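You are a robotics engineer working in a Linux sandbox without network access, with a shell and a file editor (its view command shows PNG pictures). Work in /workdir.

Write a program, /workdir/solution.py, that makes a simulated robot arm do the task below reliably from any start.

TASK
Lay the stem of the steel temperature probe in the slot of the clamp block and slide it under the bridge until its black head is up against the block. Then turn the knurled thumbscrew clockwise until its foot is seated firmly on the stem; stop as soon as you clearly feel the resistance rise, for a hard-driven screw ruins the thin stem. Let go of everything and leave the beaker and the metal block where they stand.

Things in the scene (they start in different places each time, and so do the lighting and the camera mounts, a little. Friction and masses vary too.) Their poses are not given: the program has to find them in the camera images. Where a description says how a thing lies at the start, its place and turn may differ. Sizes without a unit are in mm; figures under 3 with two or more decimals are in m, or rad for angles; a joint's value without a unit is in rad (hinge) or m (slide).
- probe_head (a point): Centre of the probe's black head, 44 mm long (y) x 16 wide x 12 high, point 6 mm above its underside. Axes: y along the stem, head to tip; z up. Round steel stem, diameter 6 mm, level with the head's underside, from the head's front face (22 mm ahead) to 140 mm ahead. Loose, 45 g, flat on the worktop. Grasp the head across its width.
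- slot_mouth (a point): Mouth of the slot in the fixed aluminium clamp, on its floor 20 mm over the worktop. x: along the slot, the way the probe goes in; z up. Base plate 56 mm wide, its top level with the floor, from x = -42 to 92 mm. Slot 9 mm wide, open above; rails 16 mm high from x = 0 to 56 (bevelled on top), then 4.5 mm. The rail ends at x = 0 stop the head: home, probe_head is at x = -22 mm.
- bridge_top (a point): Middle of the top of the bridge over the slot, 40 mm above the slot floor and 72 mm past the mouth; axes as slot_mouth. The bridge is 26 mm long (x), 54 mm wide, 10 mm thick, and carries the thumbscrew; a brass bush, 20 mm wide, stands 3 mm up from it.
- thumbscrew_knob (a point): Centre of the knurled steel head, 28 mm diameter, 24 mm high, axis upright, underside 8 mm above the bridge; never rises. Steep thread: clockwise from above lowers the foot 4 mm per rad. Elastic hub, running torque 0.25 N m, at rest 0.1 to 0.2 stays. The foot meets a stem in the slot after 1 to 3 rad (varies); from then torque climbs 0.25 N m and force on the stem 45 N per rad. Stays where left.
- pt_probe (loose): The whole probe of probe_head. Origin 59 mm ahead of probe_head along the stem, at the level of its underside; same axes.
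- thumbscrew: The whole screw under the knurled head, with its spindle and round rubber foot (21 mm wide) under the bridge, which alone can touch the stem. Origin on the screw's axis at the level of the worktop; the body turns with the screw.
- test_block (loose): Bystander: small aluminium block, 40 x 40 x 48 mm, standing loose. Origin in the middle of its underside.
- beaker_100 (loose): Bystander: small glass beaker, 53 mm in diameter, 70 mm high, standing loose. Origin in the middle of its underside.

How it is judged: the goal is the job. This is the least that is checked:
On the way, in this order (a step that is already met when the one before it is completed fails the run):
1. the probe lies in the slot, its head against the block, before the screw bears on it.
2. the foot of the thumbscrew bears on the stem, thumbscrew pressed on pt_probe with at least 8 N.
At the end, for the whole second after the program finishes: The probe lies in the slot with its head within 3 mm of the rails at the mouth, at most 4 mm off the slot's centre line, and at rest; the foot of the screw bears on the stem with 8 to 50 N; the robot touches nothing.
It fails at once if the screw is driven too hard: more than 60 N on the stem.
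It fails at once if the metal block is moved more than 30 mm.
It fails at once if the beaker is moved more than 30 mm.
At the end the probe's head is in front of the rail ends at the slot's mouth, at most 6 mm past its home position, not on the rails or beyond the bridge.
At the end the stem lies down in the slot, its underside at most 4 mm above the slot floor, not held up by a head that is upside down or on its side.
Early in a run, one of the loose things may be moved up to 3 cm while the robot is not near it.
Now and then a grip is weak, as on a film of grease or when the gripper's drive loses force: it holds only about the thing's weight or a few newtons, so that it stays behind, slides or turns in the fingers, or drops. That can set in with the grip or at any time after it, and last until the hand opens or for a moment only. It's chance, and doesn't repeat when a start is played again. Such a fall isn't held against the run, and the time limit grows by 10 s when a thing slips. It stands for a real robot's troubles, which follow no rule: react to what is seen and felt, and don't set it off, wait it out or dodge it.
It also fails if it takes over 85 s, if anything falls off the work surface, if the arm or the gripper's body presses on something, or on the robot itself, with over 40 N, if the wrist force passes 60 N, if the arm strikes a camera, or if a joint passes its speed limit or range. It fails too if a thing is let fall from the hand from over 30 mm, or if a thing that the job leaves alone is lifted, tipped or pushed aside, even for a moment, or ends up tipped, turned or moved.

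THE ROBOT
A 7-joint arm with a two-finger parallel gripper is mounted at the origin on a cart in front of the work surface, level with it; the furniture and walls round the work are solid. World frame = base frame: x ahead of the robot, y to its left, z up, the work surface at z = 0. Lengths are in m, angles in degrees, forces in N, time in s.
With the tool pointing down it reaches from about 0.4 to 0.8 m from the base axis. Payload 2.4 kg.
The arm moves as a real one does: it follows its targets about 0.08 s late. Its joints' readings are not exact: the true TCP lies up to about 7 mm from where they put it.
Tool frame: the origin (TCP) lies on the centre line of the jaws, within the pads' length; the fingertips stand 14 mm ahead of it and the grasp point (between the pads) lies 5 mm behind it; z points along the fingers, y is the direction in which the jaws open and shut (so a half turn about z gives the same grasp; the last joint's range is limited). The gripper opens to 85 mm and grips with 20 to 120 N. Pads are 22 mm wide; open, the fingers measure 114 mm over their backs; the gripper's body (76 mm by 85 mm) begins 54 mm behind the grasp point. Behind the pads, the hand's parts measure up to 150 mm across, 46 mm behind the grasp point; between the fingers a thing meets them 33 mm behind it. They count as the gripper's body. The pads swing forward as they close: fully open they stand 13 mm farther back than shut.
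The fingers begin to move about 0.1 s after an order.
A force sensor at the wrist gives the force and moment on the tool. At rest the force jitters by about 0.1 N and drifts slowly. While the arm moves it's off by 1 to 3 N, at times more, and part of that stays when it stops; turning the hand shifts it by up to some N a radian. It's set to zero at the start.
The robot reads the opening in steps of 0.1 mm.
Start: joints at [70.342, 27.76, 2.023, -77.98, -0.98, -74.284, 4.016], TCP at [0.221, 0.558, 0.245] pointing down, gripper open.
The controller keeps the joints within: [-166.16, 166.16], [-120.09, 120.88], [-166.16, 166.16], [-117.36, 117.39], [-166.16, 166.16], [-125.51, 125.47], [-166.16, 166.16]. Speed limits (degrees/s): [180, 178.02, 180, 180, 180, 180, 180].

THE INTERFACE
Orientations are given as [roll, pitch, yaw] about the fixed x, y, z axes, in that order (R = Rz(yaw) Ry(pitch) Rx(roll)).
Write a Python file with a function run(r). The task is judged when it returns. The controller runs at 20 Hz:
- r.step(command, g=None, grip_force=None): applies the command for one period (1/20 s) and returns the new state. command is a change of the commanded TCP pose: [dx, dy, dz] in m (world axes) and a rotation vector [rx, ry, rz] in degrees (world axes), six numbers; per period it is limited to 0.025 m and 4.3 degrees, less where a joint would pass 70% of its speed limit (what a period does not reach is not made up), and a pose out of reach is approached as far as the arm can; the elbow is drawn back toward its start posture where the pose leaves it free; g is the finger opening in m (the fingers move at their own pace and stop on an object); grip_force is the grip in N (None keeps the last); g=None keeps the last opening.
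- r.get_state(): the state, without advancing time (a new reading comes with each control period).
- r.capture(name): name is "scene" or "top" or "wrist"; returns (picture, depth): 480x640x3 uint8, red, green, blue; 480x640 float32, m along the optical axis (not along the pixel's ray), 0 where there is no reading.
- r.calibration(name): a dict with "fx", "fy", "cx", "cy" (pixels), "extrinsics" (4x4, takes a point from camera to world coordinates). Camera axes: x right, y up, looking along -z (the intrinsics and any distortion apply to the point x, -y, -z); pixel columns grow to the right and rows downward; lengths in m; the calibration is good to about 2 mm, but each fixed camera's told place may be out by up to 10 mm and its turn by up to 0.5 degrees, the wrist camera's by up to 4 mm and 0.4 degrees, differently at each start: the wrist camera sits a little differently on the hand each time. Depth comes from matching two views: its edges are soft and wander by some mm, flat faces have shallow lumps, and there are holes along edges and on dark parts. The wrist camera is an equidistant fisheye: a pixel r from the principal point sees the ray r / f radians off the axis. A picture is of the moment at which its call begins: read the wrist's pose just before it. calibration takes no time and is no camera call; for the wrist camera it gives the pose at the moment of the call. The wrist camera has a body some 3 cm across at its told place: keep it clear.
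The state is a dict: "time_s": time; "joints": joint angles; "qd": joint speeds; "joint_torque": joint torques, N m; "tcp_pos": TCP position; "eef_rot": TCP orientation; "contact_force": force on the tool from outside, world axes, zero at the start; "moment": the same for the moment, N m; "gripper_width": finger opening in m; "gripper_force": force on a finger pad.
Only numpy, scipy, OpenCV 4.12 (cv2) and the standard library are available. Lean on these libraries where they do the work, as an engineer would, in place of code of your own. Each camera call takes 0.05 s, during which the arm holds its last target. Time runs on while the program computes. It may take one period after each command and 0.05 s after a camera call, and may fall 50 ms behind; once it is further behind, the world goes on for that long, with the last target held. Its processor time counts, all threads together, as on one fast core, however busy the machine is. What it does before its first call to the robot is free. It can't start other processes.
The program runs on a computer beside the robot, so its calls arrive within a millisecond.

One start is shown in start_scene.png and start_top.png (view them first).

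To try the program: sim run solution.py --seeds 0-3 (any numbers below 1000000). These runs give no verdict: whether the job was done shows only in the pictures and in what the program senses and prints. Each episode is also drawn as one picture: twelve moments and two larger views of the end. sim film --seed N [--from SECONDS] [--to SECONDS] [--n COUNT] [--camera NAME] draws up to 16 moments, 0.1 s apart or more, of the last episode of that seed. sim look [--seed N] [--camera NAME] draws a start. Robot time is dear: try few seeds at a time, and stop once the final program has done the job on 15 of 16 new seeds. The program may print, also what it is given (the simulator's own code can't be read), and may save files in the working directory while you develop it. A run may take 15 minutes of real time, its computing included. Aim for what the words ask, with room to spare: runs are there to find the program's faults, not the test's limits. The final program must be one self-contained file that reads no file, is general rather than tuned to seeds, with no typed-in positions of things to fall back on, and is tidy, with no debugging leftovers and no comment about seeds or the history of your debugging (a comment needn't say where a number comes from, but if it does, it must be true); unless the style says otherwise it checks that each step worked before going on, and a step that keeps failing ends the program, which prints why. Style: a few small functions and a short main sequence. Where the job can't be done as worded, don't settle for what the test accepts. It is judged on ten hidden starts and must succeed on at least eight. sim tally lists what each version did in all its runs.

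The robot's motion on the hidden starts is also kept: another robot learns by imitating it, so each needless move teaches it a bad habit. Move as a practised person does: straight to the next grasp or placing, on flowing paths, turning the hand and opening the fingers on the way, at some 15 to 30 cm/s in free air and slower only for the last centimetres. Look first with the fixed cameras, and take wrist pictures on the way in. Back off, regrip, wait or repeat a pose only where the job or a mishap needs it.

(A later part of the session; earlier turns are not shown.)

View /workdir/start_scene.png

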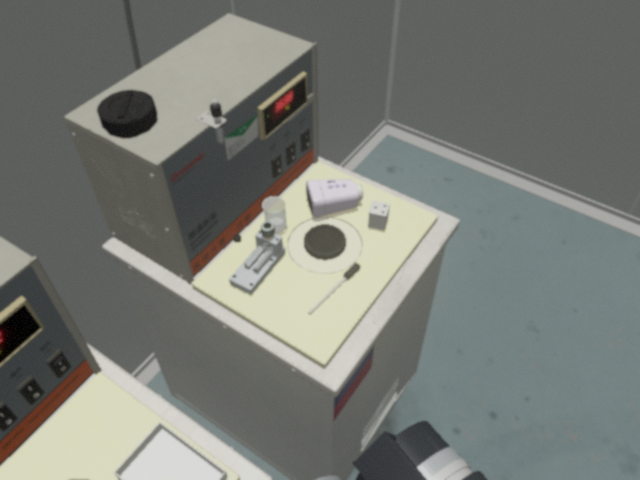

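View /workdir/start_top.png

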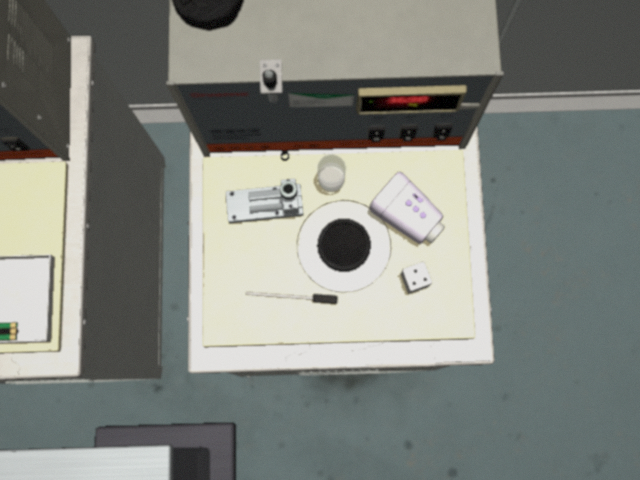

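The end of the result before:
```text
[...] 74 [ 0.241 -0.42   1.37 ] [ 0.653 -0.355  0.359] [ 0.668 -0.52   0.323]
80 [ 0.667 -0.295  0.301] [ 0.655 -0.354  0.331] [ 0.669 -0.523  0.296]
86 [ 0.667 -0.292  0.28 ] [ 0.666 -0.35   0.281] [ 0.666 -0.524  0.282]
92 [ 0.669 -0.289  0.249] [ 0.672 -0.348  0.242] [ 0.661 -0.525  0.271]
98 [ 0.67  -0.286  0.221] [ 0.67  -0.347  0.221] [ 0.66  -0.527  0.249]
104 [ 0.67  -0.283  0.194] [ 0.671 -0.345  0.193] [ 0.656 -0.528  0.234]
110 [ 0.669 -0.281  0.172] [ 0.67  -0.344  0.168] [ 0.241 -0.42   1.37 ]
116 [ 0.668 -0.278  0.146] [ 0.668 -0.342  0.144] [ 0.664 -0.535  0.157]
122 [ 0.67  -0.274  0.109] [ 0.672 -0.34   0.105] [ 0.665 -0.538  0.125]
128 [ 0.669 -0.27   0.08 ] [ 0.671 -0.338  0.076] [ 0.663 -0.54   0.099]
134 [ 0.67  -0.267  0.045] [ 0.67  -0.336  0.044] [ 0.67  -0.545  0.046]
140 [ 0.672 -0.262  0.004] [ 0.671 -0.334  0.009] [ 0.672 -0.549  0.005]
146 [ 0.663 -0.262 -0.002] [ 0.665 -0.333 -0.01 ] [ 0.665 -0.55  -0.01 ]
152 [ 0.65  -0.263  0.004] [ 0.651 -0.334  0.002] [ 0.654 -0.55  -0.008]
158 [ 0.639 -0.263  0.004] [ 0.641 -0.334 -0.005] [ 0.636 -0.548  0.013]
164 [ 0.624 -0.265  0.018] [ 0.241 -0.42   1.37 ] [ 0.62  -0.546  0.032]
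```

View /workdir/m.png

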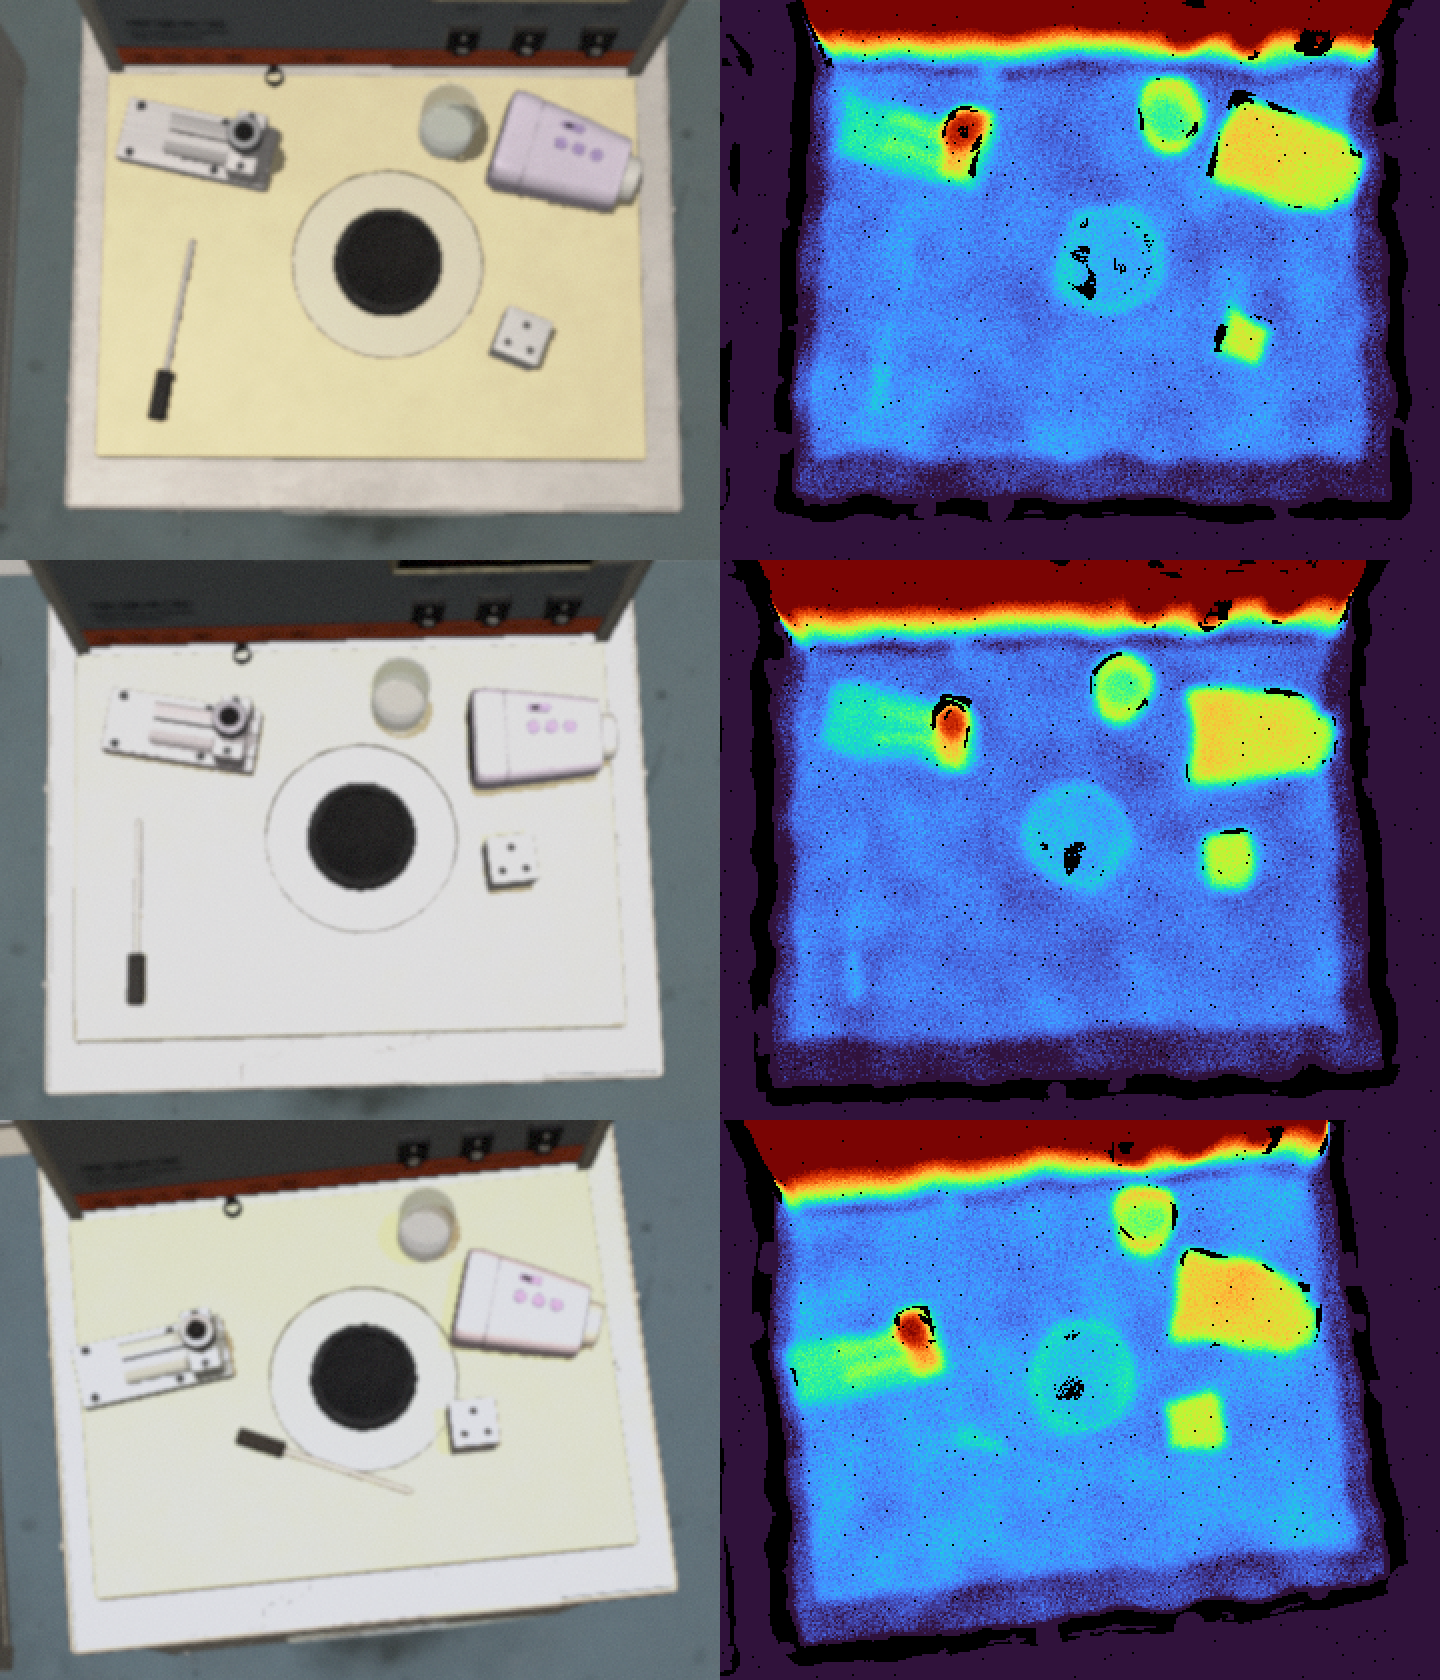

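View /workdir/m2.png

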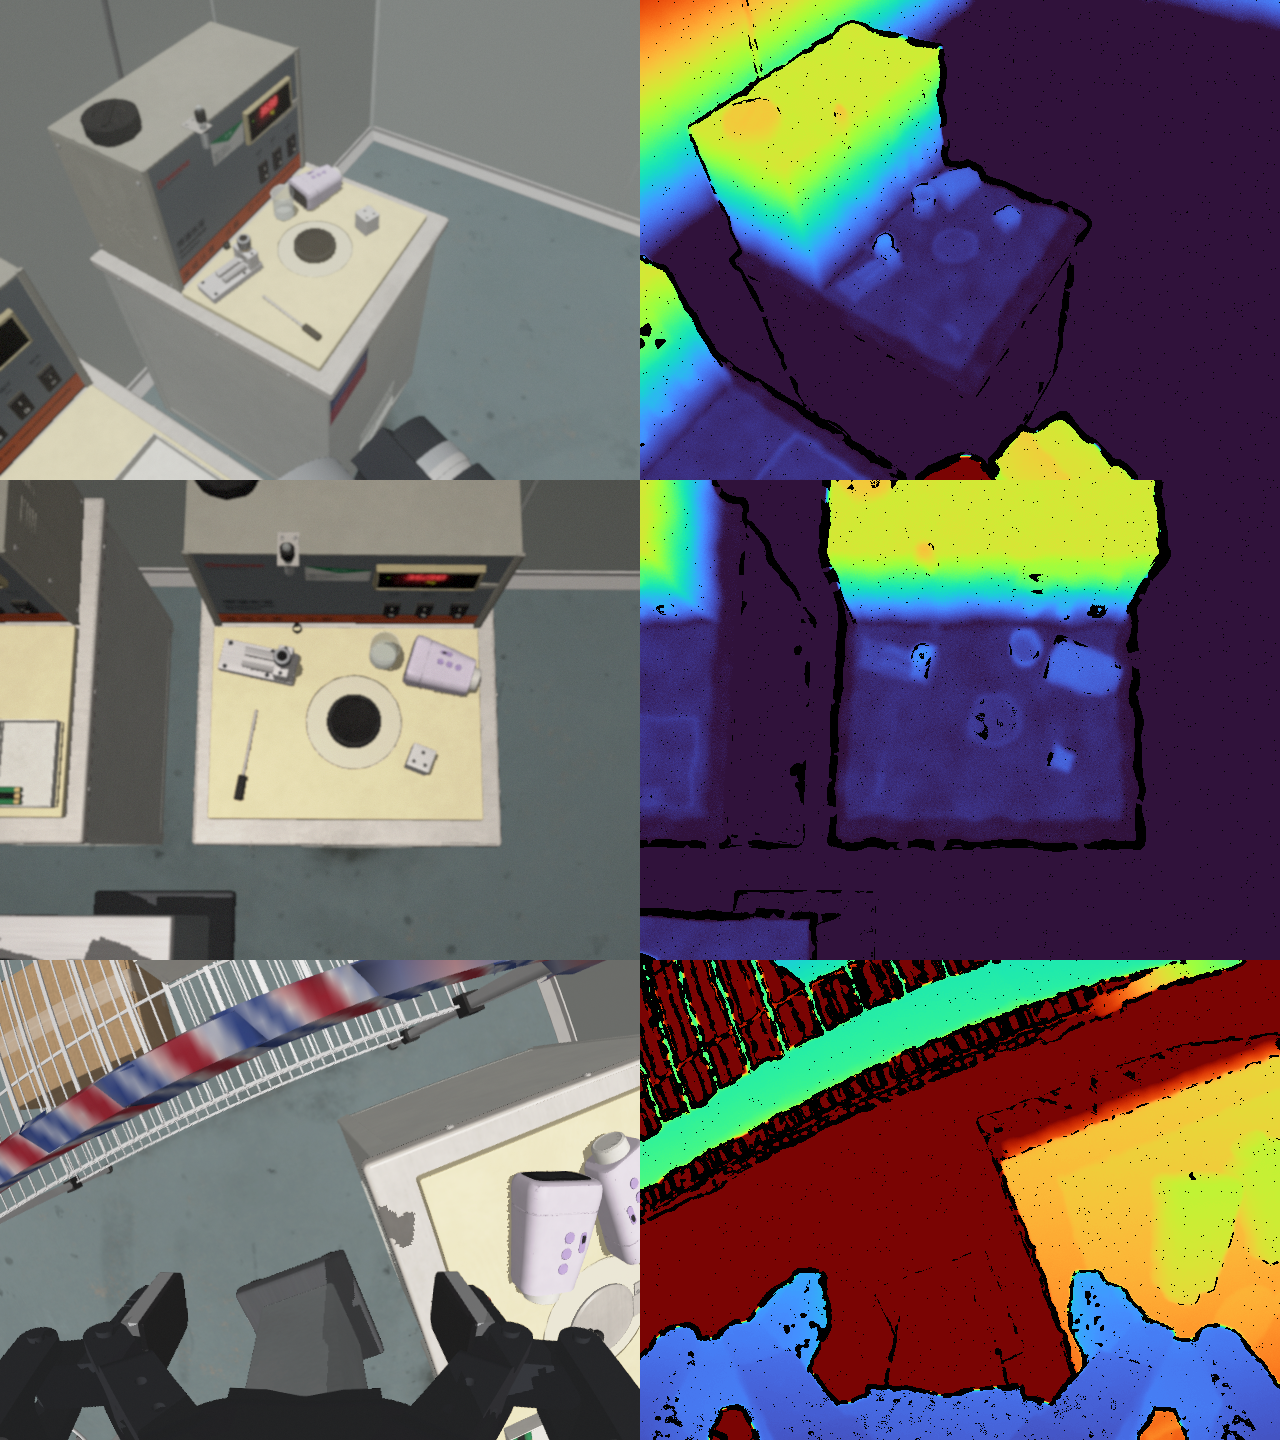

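```bash
cd /workdir; cat > coarse.py <<'E'
import cv2
import numpy as np
from scipy import ndimage

def pixel_rays(cal, fisheye):
    v, u = np.mgrid[:480, :640].astype(np.float32)
    x, y = (u - cal["cx"]) / cal["fx"], (v - cal["cy"]) / cal["fy"]
    if fisheye:
        a = np.maximum(np.hypot(x, y), 1e-6)
        x, y = x * np.tan(a) / a, y * np.tan(a) / a
    return np.dstack([x, -y, -np.ones_like(x)]).astype(np.float32)

class View:
    def __init__(self, pic, depth, cal, fisheye):
        self.rgb, self.depth, self.cal, self.fisheye = pic, depth, cal, fisheye
        self.pose = np.array(cal["extrinsics"])
    def cloud(self, stride=1):
        d = self.depth[::stride, ::stride]
        p = (pixel_rays(self.cal, self.fisheye)[::stride, ::stride] * d[..., None])[d > 0]
        return p @ self.pose[:3, :3].T + self.pose[:3, 3]
    def project(self, p):
        q = (p - self.pose[:3, 3]) @ self.pose[:3, :3]
        x, y = q[..., 0] / -q[..., 2], q[..., 1] / q[..., 2]
        if self.fisheye:
            t = np.maximum(np.hypot(x, y), 1e-9)
            x, y = x * np.arctan(t) / t, y * np.arctan(t) / t
        return (self.cal["cx"] + self.cal["fx"] * x).astype(np.float32), (self.cal["cy"] + self.cal["fy"] * y).astype(np.float32)
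    def sample(self, p):
        return cv2.remap(self.rgb, *self.project(p), cv2.INTER_LINEAR, borderMode=cv2.BORDER_REPLICATE).astype(np.float32)

def clamp_height(x, y):
    y = np.abs(y)
    h = np.where((x > -.042) & (x < .092) & (y < .028), .020, 0.)
    h = np.where((x > 0) & (x < .056) & (y < .016), .032, h)
    h = np.where((np.abs(x - .072) < .013) & (y < .027), .060, h)
    return np.where(np.hypot(x - .072, y) < .014, .092, h)

def rot2(a):
    return np.array([[np.cos(a), -np.sin(a)], [np.sin(a), np.cos(a)]])

def survey(view):
    CELL=.003
    p = view.cloud()
    E=view.pose
    mid = (E[:3,3] - E[:3,2]*E[2,3]/E[2,2])[:2]
    org = mid - .33; n=int(.66/CELL)
    ij = np.floor((p[:, :2]-org)/CELL).astype(int)
    ok = ((ij>=0)&(ij<n)).all(1)
    p,ij=p[ok],ij[ok]
    flat = p[np.abs(p[:,2])<.02][::7]
    A=np.c_[flat[:,:2],np.ones(len(flat))]; keep=np.ones(len(flat),bool)
    for t in (.01,.006,.005):
        c=np.linalg.lstsq(A[keep],flat[keep,2],rcond=None)[0]; keep=np.abs(A@c-flat[:,2])<t
    z=p[:,2]-p[:,:2]@c[:2]-c[2]
    H=np.full((n,n),-1,np.float32); np.maximum.at(H,(ij[:,0],ij[:,1]),z.astype('f4'))
    near=ndimage.distance_transform_edt(H==-1,return_distances=False,return_indices=True)
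    H=H[tuple(near)]
    Hc=cv2.GaussianBlur(np.clip(H,0,.12),(0,0),1)
    k=np.arange(-28,29)*CELL
    g=np.dstack(np.meshgrid(k,k,indexing='ij'))
    best=[]
    for a in np.radians(np.arange(-180,180,6)):
        q=g@rot2(a)+[.025,0]
        T=cv2.GaussianBlur(clamp_height(q[...,0],q[...,1]).astype('f4'),(0,0),1.3)
        M=((np.abs(q[...,0]-.025)<.075)&(np.abs(q[...,1])<.038)).astype('f4')
        S=cv2.matchTemplate(Hc,T,cv2.TM_SQDIFF,mask=M)/M.sum()
        m,_,(j,i),_=cv2.minMaxLoc(S)
        best.append((m**.5,a,org+(np.array([i,j])+28.5)*CELL-rot2(a)@[.025,0]))
    err,a,pos=min(best,key=lambda b:b[0])
    # wall
    w=p[(z>.13)&(z<.28)]
    w=w[np.abs(w[:,1]-pos[1])<.2]
    line=cv2.fitLine(w[::5,:2].astype('f4'),cv2.DIST_HUBER,.003,.001,.001).ravel()
    nrm=np.array([line[1],-line[0]]); nrm*=np.sign(nrm[0])
    knob=pos+rot2(a)@[.072,0]
    # probe
    k=np.arange(440)*.0015
    g=np.dstack(np.meshgrid(k+org[0],k+org[1],indexing='ij'))
    G=view.sample(np.dstack([g,np.full((440,440),.008)])).mean(2)
    top=cv2.resize(((H>-.015)&(H<.025)).astype('u1'),(440,440))
    dark=(G<.5*np.median(G[top>0])).astype('u1')
    c=[]
    for cn in cv2.findContours(dark,cv2.RETR_LIST,cv2.CHAIN_APPROX_NONE)[0]:
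        (j,i),(w,h),ang=cv2.minAreaRect(cn)
        L,W=(max(w,h)+1)*1.5,(min(w,h)+1)*1.5
        if 34<L<58 and 11<W<28 and top[int(i),int(j)]:
            c.append((round(L),round(W),(org+np.array([i,j])*.0015).round(3)))
    return dict(err=err,yaw=np.degrees(a),pos=pos,knob=knob,gap=(line[2:]-knob)@nrm,wang=np.degrees(np.arctan2(nrm[1],nrm[0])),heads=c)

if __name__=='__main__':
    import pickle,glob,os,time
    np.set_printoptions(precision=3,suppress=True)
    for f in sorted(glob.glob('d/g*.pkl'),key=os.path.getmtime):
        o=pickle.load(open(f,'rb'));t=time.process_time()
        s=survey(View(*o['top'][0],o['top'][1],False))
        print(f,{k:(round(float(v),3) if np.isscalar(v) else v) for k,v in s.items()},round(time.process_time()-t,2))
E
python3 coarse.py
```

```text
d/g0_864.pkl {'err': 0.01, 'yaw': -102.0, 'pos': array([ 0.603, -0.271]), 'knob': array([ 0.588, -0.342]), 'gap': 0.083, 'wang': 0.289, 'heads': [(43, 16, array([ 0.372, -0.269]))]} 0.68
d/g1_895.pkl {'err': 0.008, 'yaw': -84.0, 'pos': array([ 0.558, -0.304]), 'knob': array([ 0.566, -0.376]), 'gap': 0.099, 'wang': -0.343, 'heads': [(44, 15, array([ 0.39 , -0.403]))]} 0.56
d/g2_898.pkl {'err': 0.006, 'yaw': -102.0, 'pos': array([ 0.609, -0.267]), 'knob': array([ 0.594, -0.337]), 'gap': 0.077, 'wang': -0.105, 'heads': [(44, 15, array([ 0.393, -0.274]))]} 0.59
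d/g3_893.pkl {'err': 0.008, 'yaw': -78.0, 'pos': array([ 0.552, -0.274]), 'knob': array([ 0.567, -0.345]), 'gap': 0.09, 'wang': -0.641, 'heads': [(44, 15, array([ 0.468, -0.325]))]} 0.59
d/g4_897.pkl {'err': 0.006, 'yaw': -102.0, 'pos': array([ 0.577, -0.283]), 'knob': array([ 0.562, -0.354]), 'gap': 0.094, 'wang': -1.629, 'heads': [(44, 14, array([ 0.357, -0.266]))]} 0.58
d/g5_927.pkl {'err': 0.008, 'yaw': -96.0, 'pos': array([ 0.562, -0.275]), 'knob': array([ 0.554, -0.346]), 'gap': 0.109, 'wang': -0.721, 'heads': [(43, 14, array([ 0.413, -0.266]))]} 0.57
d/g6_930.pkl {'err': 0.008, 'yaw': -90.0, 'pos': array([ 0.562, -0.272]), 'knob': array([ 0.562, -0.344]), 'gap': 0.102, 'wang': 0.961, 'heads': [(43, 14, array([ 0.364, -0.394]))]} 0.59
d/g7_933.pkl {'err': 0.007, 'yaw': -96.0, 'pos': array([ 0.575, -0.277]), 'knob': array([ 0.568, -0.349]), 'gap': 0.098, 'wang': 0.163, 'heads': [(45, 15, array([ 0.415, -0.361]))]} 0.57
d/g8_936.pkl {'err': 0.007, 'yaw': -78.0, 'pos': array([ 0.51 , -0.259]), 'knob': array([ 0.525, -0.329]), 'gap': 0.139, 'wang': 0.204, 'heads': [(43, 15, array([ 0.434, -0.373]))]} 0.58
d/g9_962.pkl {'err': 0.01, 'yaw': -96.0, 'pos': array([ 0.578, -0.312]), 'knob': array([ 0.571, -0.383]), 'gap': 0.093, 'wang': -0.153, 'heads': [(43, 14, array([ 0.486, -0.273]))]} 0.57
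d/g10_965.pkl {'err': 0.007, 'yaw': -96.0, 'pos': array([ 0.372, -0.397]), 'knob': array([ 0.364, -0.469]), 'gap': 0.285, 'wang': -1.314, 'heads': [(45, 16, array([ 0.411, -0.306]))]} 0.6
d/g11_959.pkl {'err': 0.007, 'yaw': -84.0, 'pos': array([ 0.581, -0.337]), 'knob': array([ 0.588, -0.408]), 'gap': 0.083, 'wang': -0.469, 'heads': [(44, 16, array([ 0.42 , -0.357]))]} 0.61
```

```bash
cd /workdir; mkdir -p e; cat > exp1.py <<'E'
import numpy as np, pickle
from scipy.spatial.transform import Rotation as R
np.set_printoptions(precision=4,suppress=True,linewidth=200)
def run(r):
    s=r.get_state(); cur=np.r_[s['tcp_pos'],s['eef_rot'][2]]
    out=[]
    def go(t,T,g=None):
        nonlocal cur
        t=np.array(t,float);a=cur.copy();n=int(T*20)
        for i in range(1,n+1):
            u=i/n;u=u*u*(3-2*u);p=a+(t-a)*u;d=p-cur;cur=p
            r.step([*d[:3],0,0,d[3]],g)
        for i in range(8): s=r.step([0]*6,g)
        print(t,s['tcp_pos'],s['eef_rot'],s['joints'].round(1),s['contact_force'].round(2),s['moment'].round(3),s['gripper_width'])
    def snap():
        s=r.get_state();c=r.calibration('wrist');out.append((r.capture('wrist'),c,s))
        Rt=R.from_euler('xyz',s['eef_rot'],degrees=True).as_matrix();E=c['extrinsics']
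        print('   cam',Rt.T@(E[:3,3]-s['tcp_pos']),Rt.T@E[:3,2])
    go([.48,.15,.245,30],2)
    go([.372,-.269,.15,-10],2.5,.04);snap()
    go([.372,-.269,.06,-10],1);snap()
    go([.372,-.269,.2,-10],1,.016);snap()
    go([.59,-.2,.15,-102],2);snap()
    go([.615,-.18,.06,-102],1.5);snap()
    go([.603,-.25,.06,-102],1.5);snap()
    go([.588,-.33,.15,-102],1.5,.05);snap()
    go([.45,-.33,.2,-180],1.5)
    go([.45,-.33,.2,-200],1)
    go([.45,-.33,.2,-210],1)
    go([.45,-.33,.2,-220],1)
    pickle.dump(out,open('e/exp1.pkl','wb'))
E
sim run exp1.py --seeds 0 --film; ls pics; python3 -c "
import pickle,cv2,numpy as np
o=pickle.load(open('e/exp1.pkl','rb'))
T=[a[0][0][...,::-1] for a in o]; T+= [T[0]*0]*2
cv2.imwrite('m.png',np.vstack([np.hstack(T[i:i+3]) for i in (0,3,6)]))"
```

View /workdir/m.png

```text
seed 0: stopped at 13.32 s: the arm or the gripper's body pressed on something with over 40 N (gripper body on control_box_a_c9) (13.32 s)
  peaks (forces smoothed over 0.04 s; joint_speed as a share of its limit): {'wrist_N': 42.21, 'joint_speed': 0.42}
  printed:
    [ 0.48   0.15   0.245 30.   ] [0.4804 0.151  0.2461] [-179.9879   -0.0183   30.055 ] [ 32.2  19.2 -13.9 -91.7   4.9 -69.6 -12.6] [ 0.76 -0.35 -0.19] [-0.018 -0.026  0.006] 0.085384
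    [  0.372  -0.269   0.15  -10.   ] [ 0.3729 -0.2686  0.1511] [179.9926  -0.036   -9.9554] [ -12.5   23.1  -23.6 -103.8   11.   -55.4  -30.7] [ 1.35 -1.45 -0.09] [-0.058 -0.042 -0.006] 0.04004
       cam [ 0.065   0.0042 -0.1291] [ 0.2612  0.0001 -0.9653]
    [  0.372  -0.269   0.06  -10.   ] [ 0.3722 -0.2685  0.0607] [-179.9903    0.0344   -9.9859] [ -16.7   30.5  -18.8 -108.5   13.8  -43.3  -33.2] [ 1.36 -1.42  0.23] [-0.05  -0.042 -0.014] 0.04004
       cam [ 0.065   0.0042 -0.1291] [ 0.2612  0.0001 -0.9653]
    [  0.372  -0.269   0.2   -10.   ] [ 0.3723 -0.2687  0.2008] [-179.9965    0.0401  -10.0036] [ -15.7   17.8  -19.1 -101.5    6.5  -61.9  -27. ] [ 1.33 -1.45  0.01] [-0.046 -0.031 -0.023] 0.016016
       cam [ 0.065   0.0042 -0.1291] [ 0.2612  0.0001 -0.9653]
    [   0.59   -0.2     0.15 -102.  ] [ 0.5901 -0.1997  0.151 ] [ 179.9736    0.0104 -102.0127] [ -6.7  39.1 -14.5 -76.5  10.  -65.7  79.8] [-0.34 -3.05  0.11] [-0.119  0.024 -0.029] 0.016016
       cam [ 0.065   0.0042 -0.1291] [ 0.2612  0.0001 -0.9653]
    [   0.615   -0.18     0.06  -102.   ] [ 0.6152 -0.1798  0.0607] [ 179.9844    0.0016 -102.0075] [-10.1  44.6  -5.1 -79.    4.3 -56.6  86. ] [-0.14 -2.98  0.18] [-0.116  0.013 -0.028] 0.016016
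       cam [ 0.065   0.0042 -0.1291] [ 0.2612  0.0001 -0.9653]
seed 0 drawn, picture: /workdir/pics/film_13_0.png
1 run
film_13_0.png
Traceback (most recent call last):
  File "<string>", line 3, in <module>
    o=pickle.load(open('e/exp1.pkl','rb'))
                  ~~~~^^^^^^^^^^^^^^^^^^^
FileNotFoundError: [Errno 2] No such file or directory: 'e/exp1.pkl'
```

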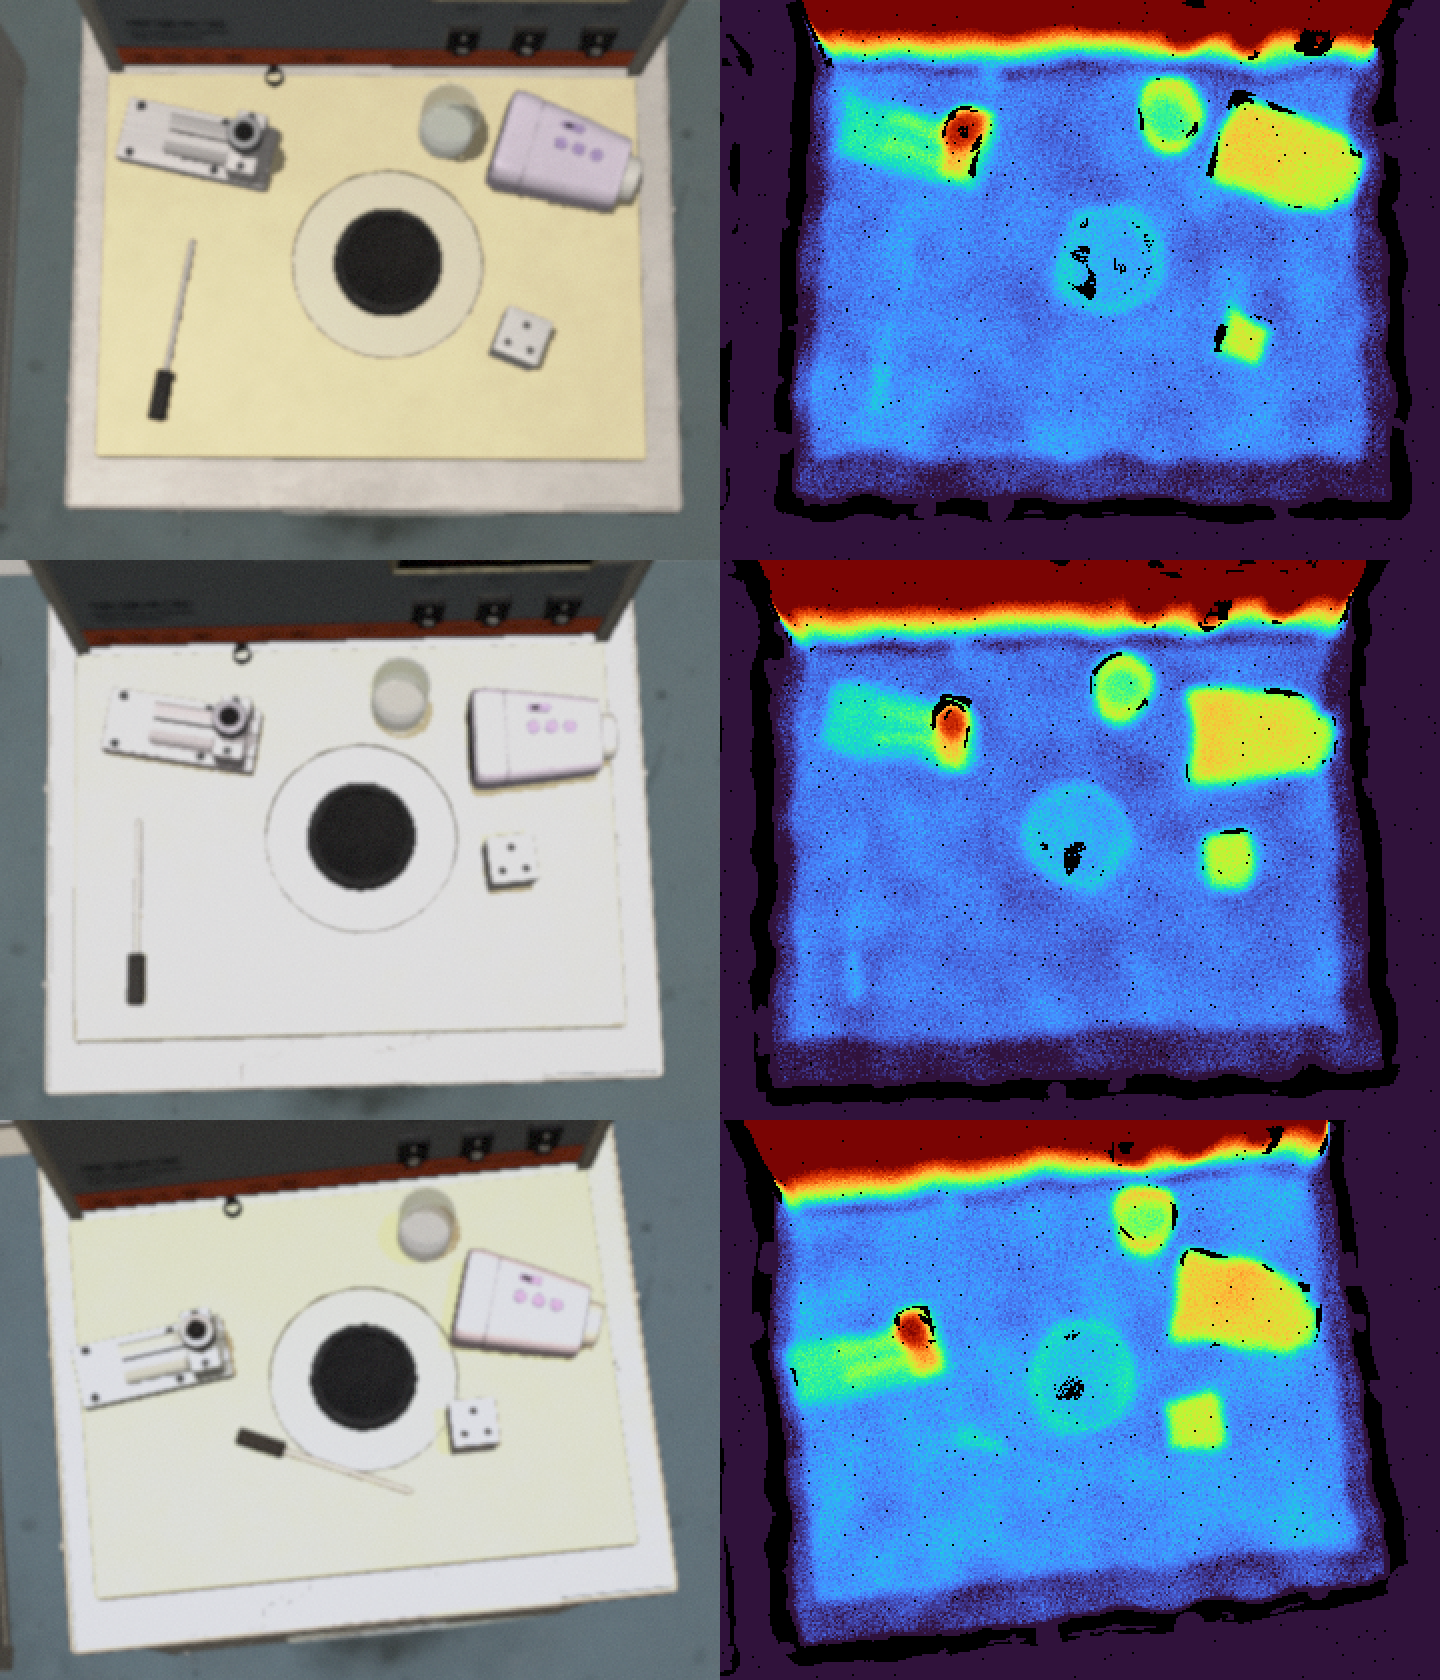

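View /workdir/pics/film_13_0.png

```bash
cd /workdir; sim film --seed 0 --from 12.9 --to 13.3 --n 2 --camera top;  sim film --seed 0 --from 12.7 --to 13.3 --n 4 --camera wrist; ls pics
```

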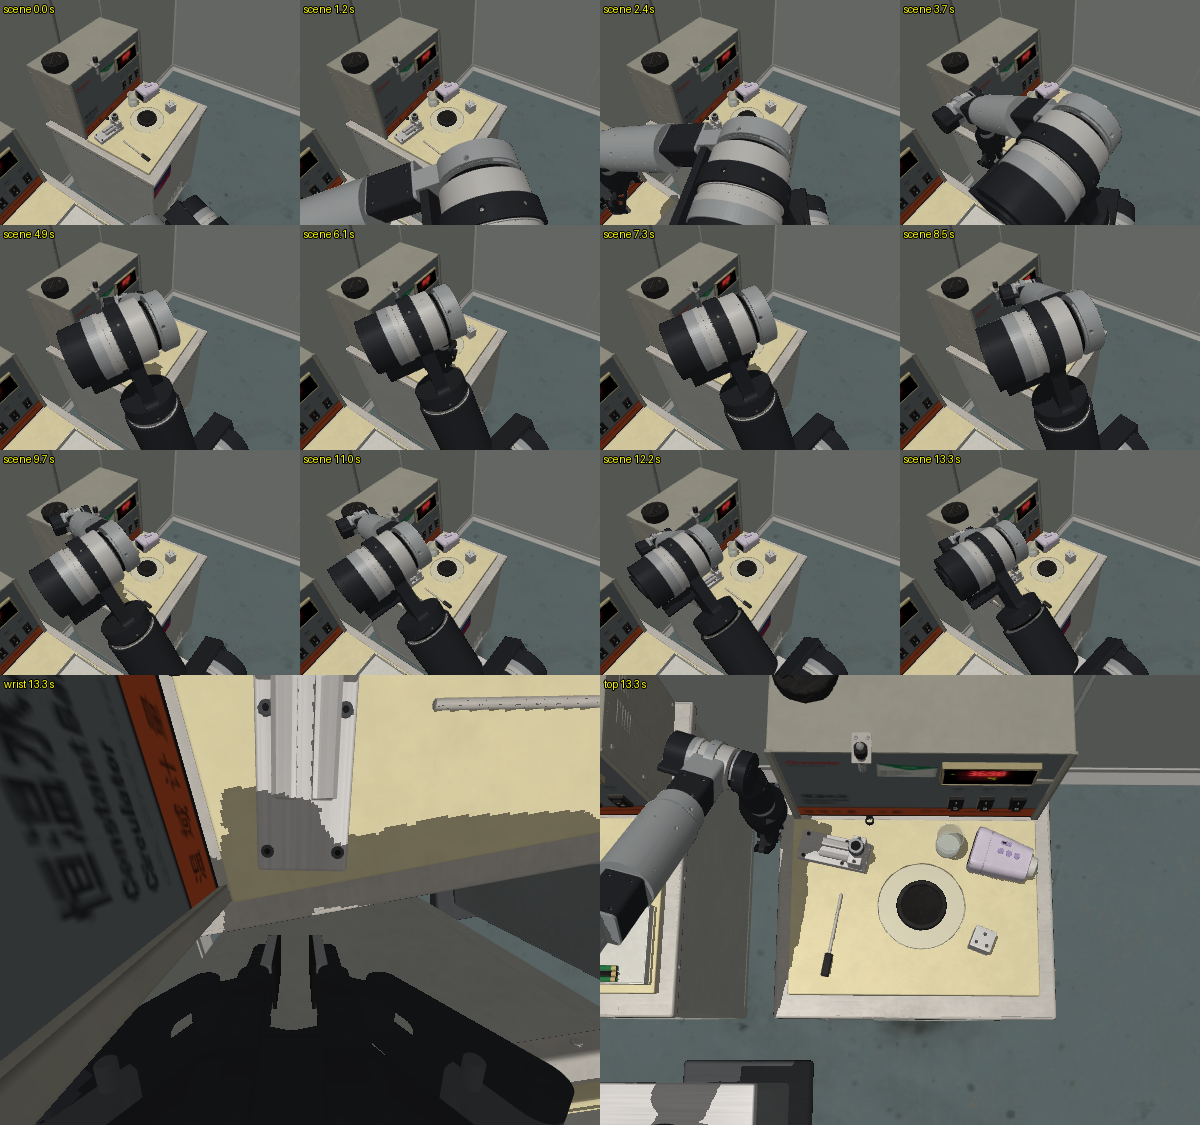

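```text
picture: /workdir/pics/part_0_0.png
picture: /workdir/pics/part_1_0.png
film_13_0.png
part_0_0.png
part_1_0.png
```

```bash
cd /workdir; python3 - <<'E'
s=open('exp1.py').read()
a=s.index("    go([.59,-.2,.15");b=s.index("    go([.45,-.33,.2,-180]")
s=s[:a]+"""    go([.55,-.2,.15,-90],2);snap()
    go([.58,-.18,.06,-102],1.5);snap()
    go([.56,-.25,.11,-102],1.5);snap()
    go([.56,-.33,.15,-90],1.5,.05);snap()
    go([.48,-.25,.15,0],1.5,.085);snap()
    go([.48,-.25,.2,-90],1.5,.0);snap()
"""+s[b:]
s=s.replace("c,s))\n","c,s));pickle.dump(out,open('e/exp1.pkl','wb'))\n")
open('exp1.py','w').write(s)
E
sim run exp1.py --seeds 0|grep -v cam; python3 -c "
import pickle,cv2,numpy as np
o=pickle.load(open('e/exp1.pkl','rb'))
T=[a[0][0][...,::-1] for a in o]; T+= [T[0]*0]*2
cv2.imwrite('m.png',np.vstack([np.hstack(T[i:i+3]) for i in (0,3,6)]))"
```

View /workdir/m.png

```text
seed 0: ran (27.85 s)
  peaks (forces smoothed over 0.04 s; joint_speed as a share of its limit): {'wrist_N': 0.94, 'joint_speed': 0.43}
  printed:
    [ 0.48   0.15   0.245 30.   ] [0.4804 0.151  0.2461] [-179.9879   -0.0183   30.055 ] [ 32.2  19.2 -13.9 -91.7   4.9 -69.6 -12.6] [ 0.76 -0.35 -0.19] [-0.018 -0.026  0.006] 0.085384
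    [  0.372  -0.269   0.15  -10.   ] [ 0.3729 -0.2686  0.1511] [179.9926  -0.036   -9.9554] [ -12.5   23.1  -23.6 -103.8   11.   -55.4  -30.7] [ 1.35 -1.45 -0.09] [-0.058 -0.042 -0.006] 0.04004
    [  0.372  -0.269   0.06  -10.   ] [ 0.3722 -0.2685  0.0607] [-179.9903    0.0344   -9.9859] [ -16.7   30.5  -18.8 -108.5   13.8  -43.3  -33.2] [ 1.36 -1.42  0.23] [-0.05  -0.042 -0.014] 0.04004
    [  0.372  -0.269   0.2   -10.   ] [ 0.3723 -0.2687  0.2008] [-179.9965    0.0401  -10.0036] [ -15.7   17.8  -19.1 -101.5    6.5  -61.9  -27. ] [ 1.33 -1.45  0.01] [-0.046 -0.031 -0.023] 0.016016
    [  0.55  -0.2    0.15 -90.  ] [ 0.5502 -0.1997  0.151 ] [179.9748   0.0148 -90.0069] [ -6.9  34.7 -14.7 -83.9   9.3 -62.6  66.7] [ 0.01 -3.04  0.14] [-0.119  0.012 -0.03 ] 0.016016
    [   0.58   -0.18    0.06 -102.  ] [ 0.5803 -0.1798  0.0608] [ 179.9982    0.0013 -102.0114] [ -9.   41.6  -7.5 -85.1   6.2 -53.7  83.6] [-0.18 -2.98  0.19] [-0.116  0.015 -0.028] 0.016016
    [   0.56   -0.25    0.11 -102.  ] [ 0.5607 -0.2496  0.1113] [-179.9694    0.0042 -101.9669] [-18.6  37.5  -3.3 -83.2   2.4 -59.4  79.5] [-0.35 -3.1   0.04] [-0.115  0.014 -0.021] 0.016016
    [  0.56  -0.33   0.15 -90.  ] [ 0.5605 -0.3296  0.1508] [180.       0.0079 -89.9542] [-28.7  38.3   2.2 -74.9  -1.4 -66.8  63.5] [-0.01 -2.97 -0.02] [-0.091  0.005 -0.034] 0.050024
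    [ 0.48 -0.25  0.15  0.  ] [ 0.4799 -0.2497  0.1511] [179.9824   0.0215  -0.8473] [-32.8  24.   11.7 -98.1  -5.6 -58.5 -18.3] [ 1.22 -1.36  0.13] [-0.043 -0.06  -0.019] 0.08496799999999999
    [  0.48  -0.25   0.2  -90.  ] [ 0.481  -0.2496  0.201 ] [-179.947     0.0019  -89.9953] [-19.1  24.4  -6.4 -90.5   2.9 -65.3  63.9] [-0.03 -3.1   0.08] [-0.09  -0.002 -0.025] 0.0
    [   0.45   -0.33    0.2  -180.  ] [ 0.4502 -0.3295  0.201 ] [ 179.9751   -0.0105 -179.1399] [-21.5  28.9 -16.1 -85.4   8.4 -66.9 140.2] [-1.87 -1.52 -0.03] [-0.044  0.063 -0.022] 0.0
    [   0.45   -0.33    0.2  -200.  ] [ 0.4502 -0.3297  0.201 ] [-179.9974    0.0119  160.8586] [-21.1  29.1 -16.6 -85.3   8.7 -66.9 160. ] [-2.   -1.17  0.05] [-0.056  0.065 -0.006] 0.0
    [   0.45   -0.33    0.2  -210.  ] [ 0.4502 -0.3296  0.2007] [-179.9676   -0.0251  150.8707] [-14.2  32.9 -27.8 -83.   15.8 -68.  165.1] [-1.89 -0.89  0.03] [-0.035  0.071 -0.004] 0.0
    [   0.45   -0.33    0.2  -220.  ] [ 0.4501 -0.3298  0.2008] [-179.9773   -0.0054  140.8457] [ -5.2  41.4 -46.2 -79.4  30.1 -71.8 165.7] [-1.73 -0.82 -0.11] [-0.027  0.067 -0.018] 0.0
seed 0 drawn, picture: /workdir/pics/film_14_0.png
1 run
```

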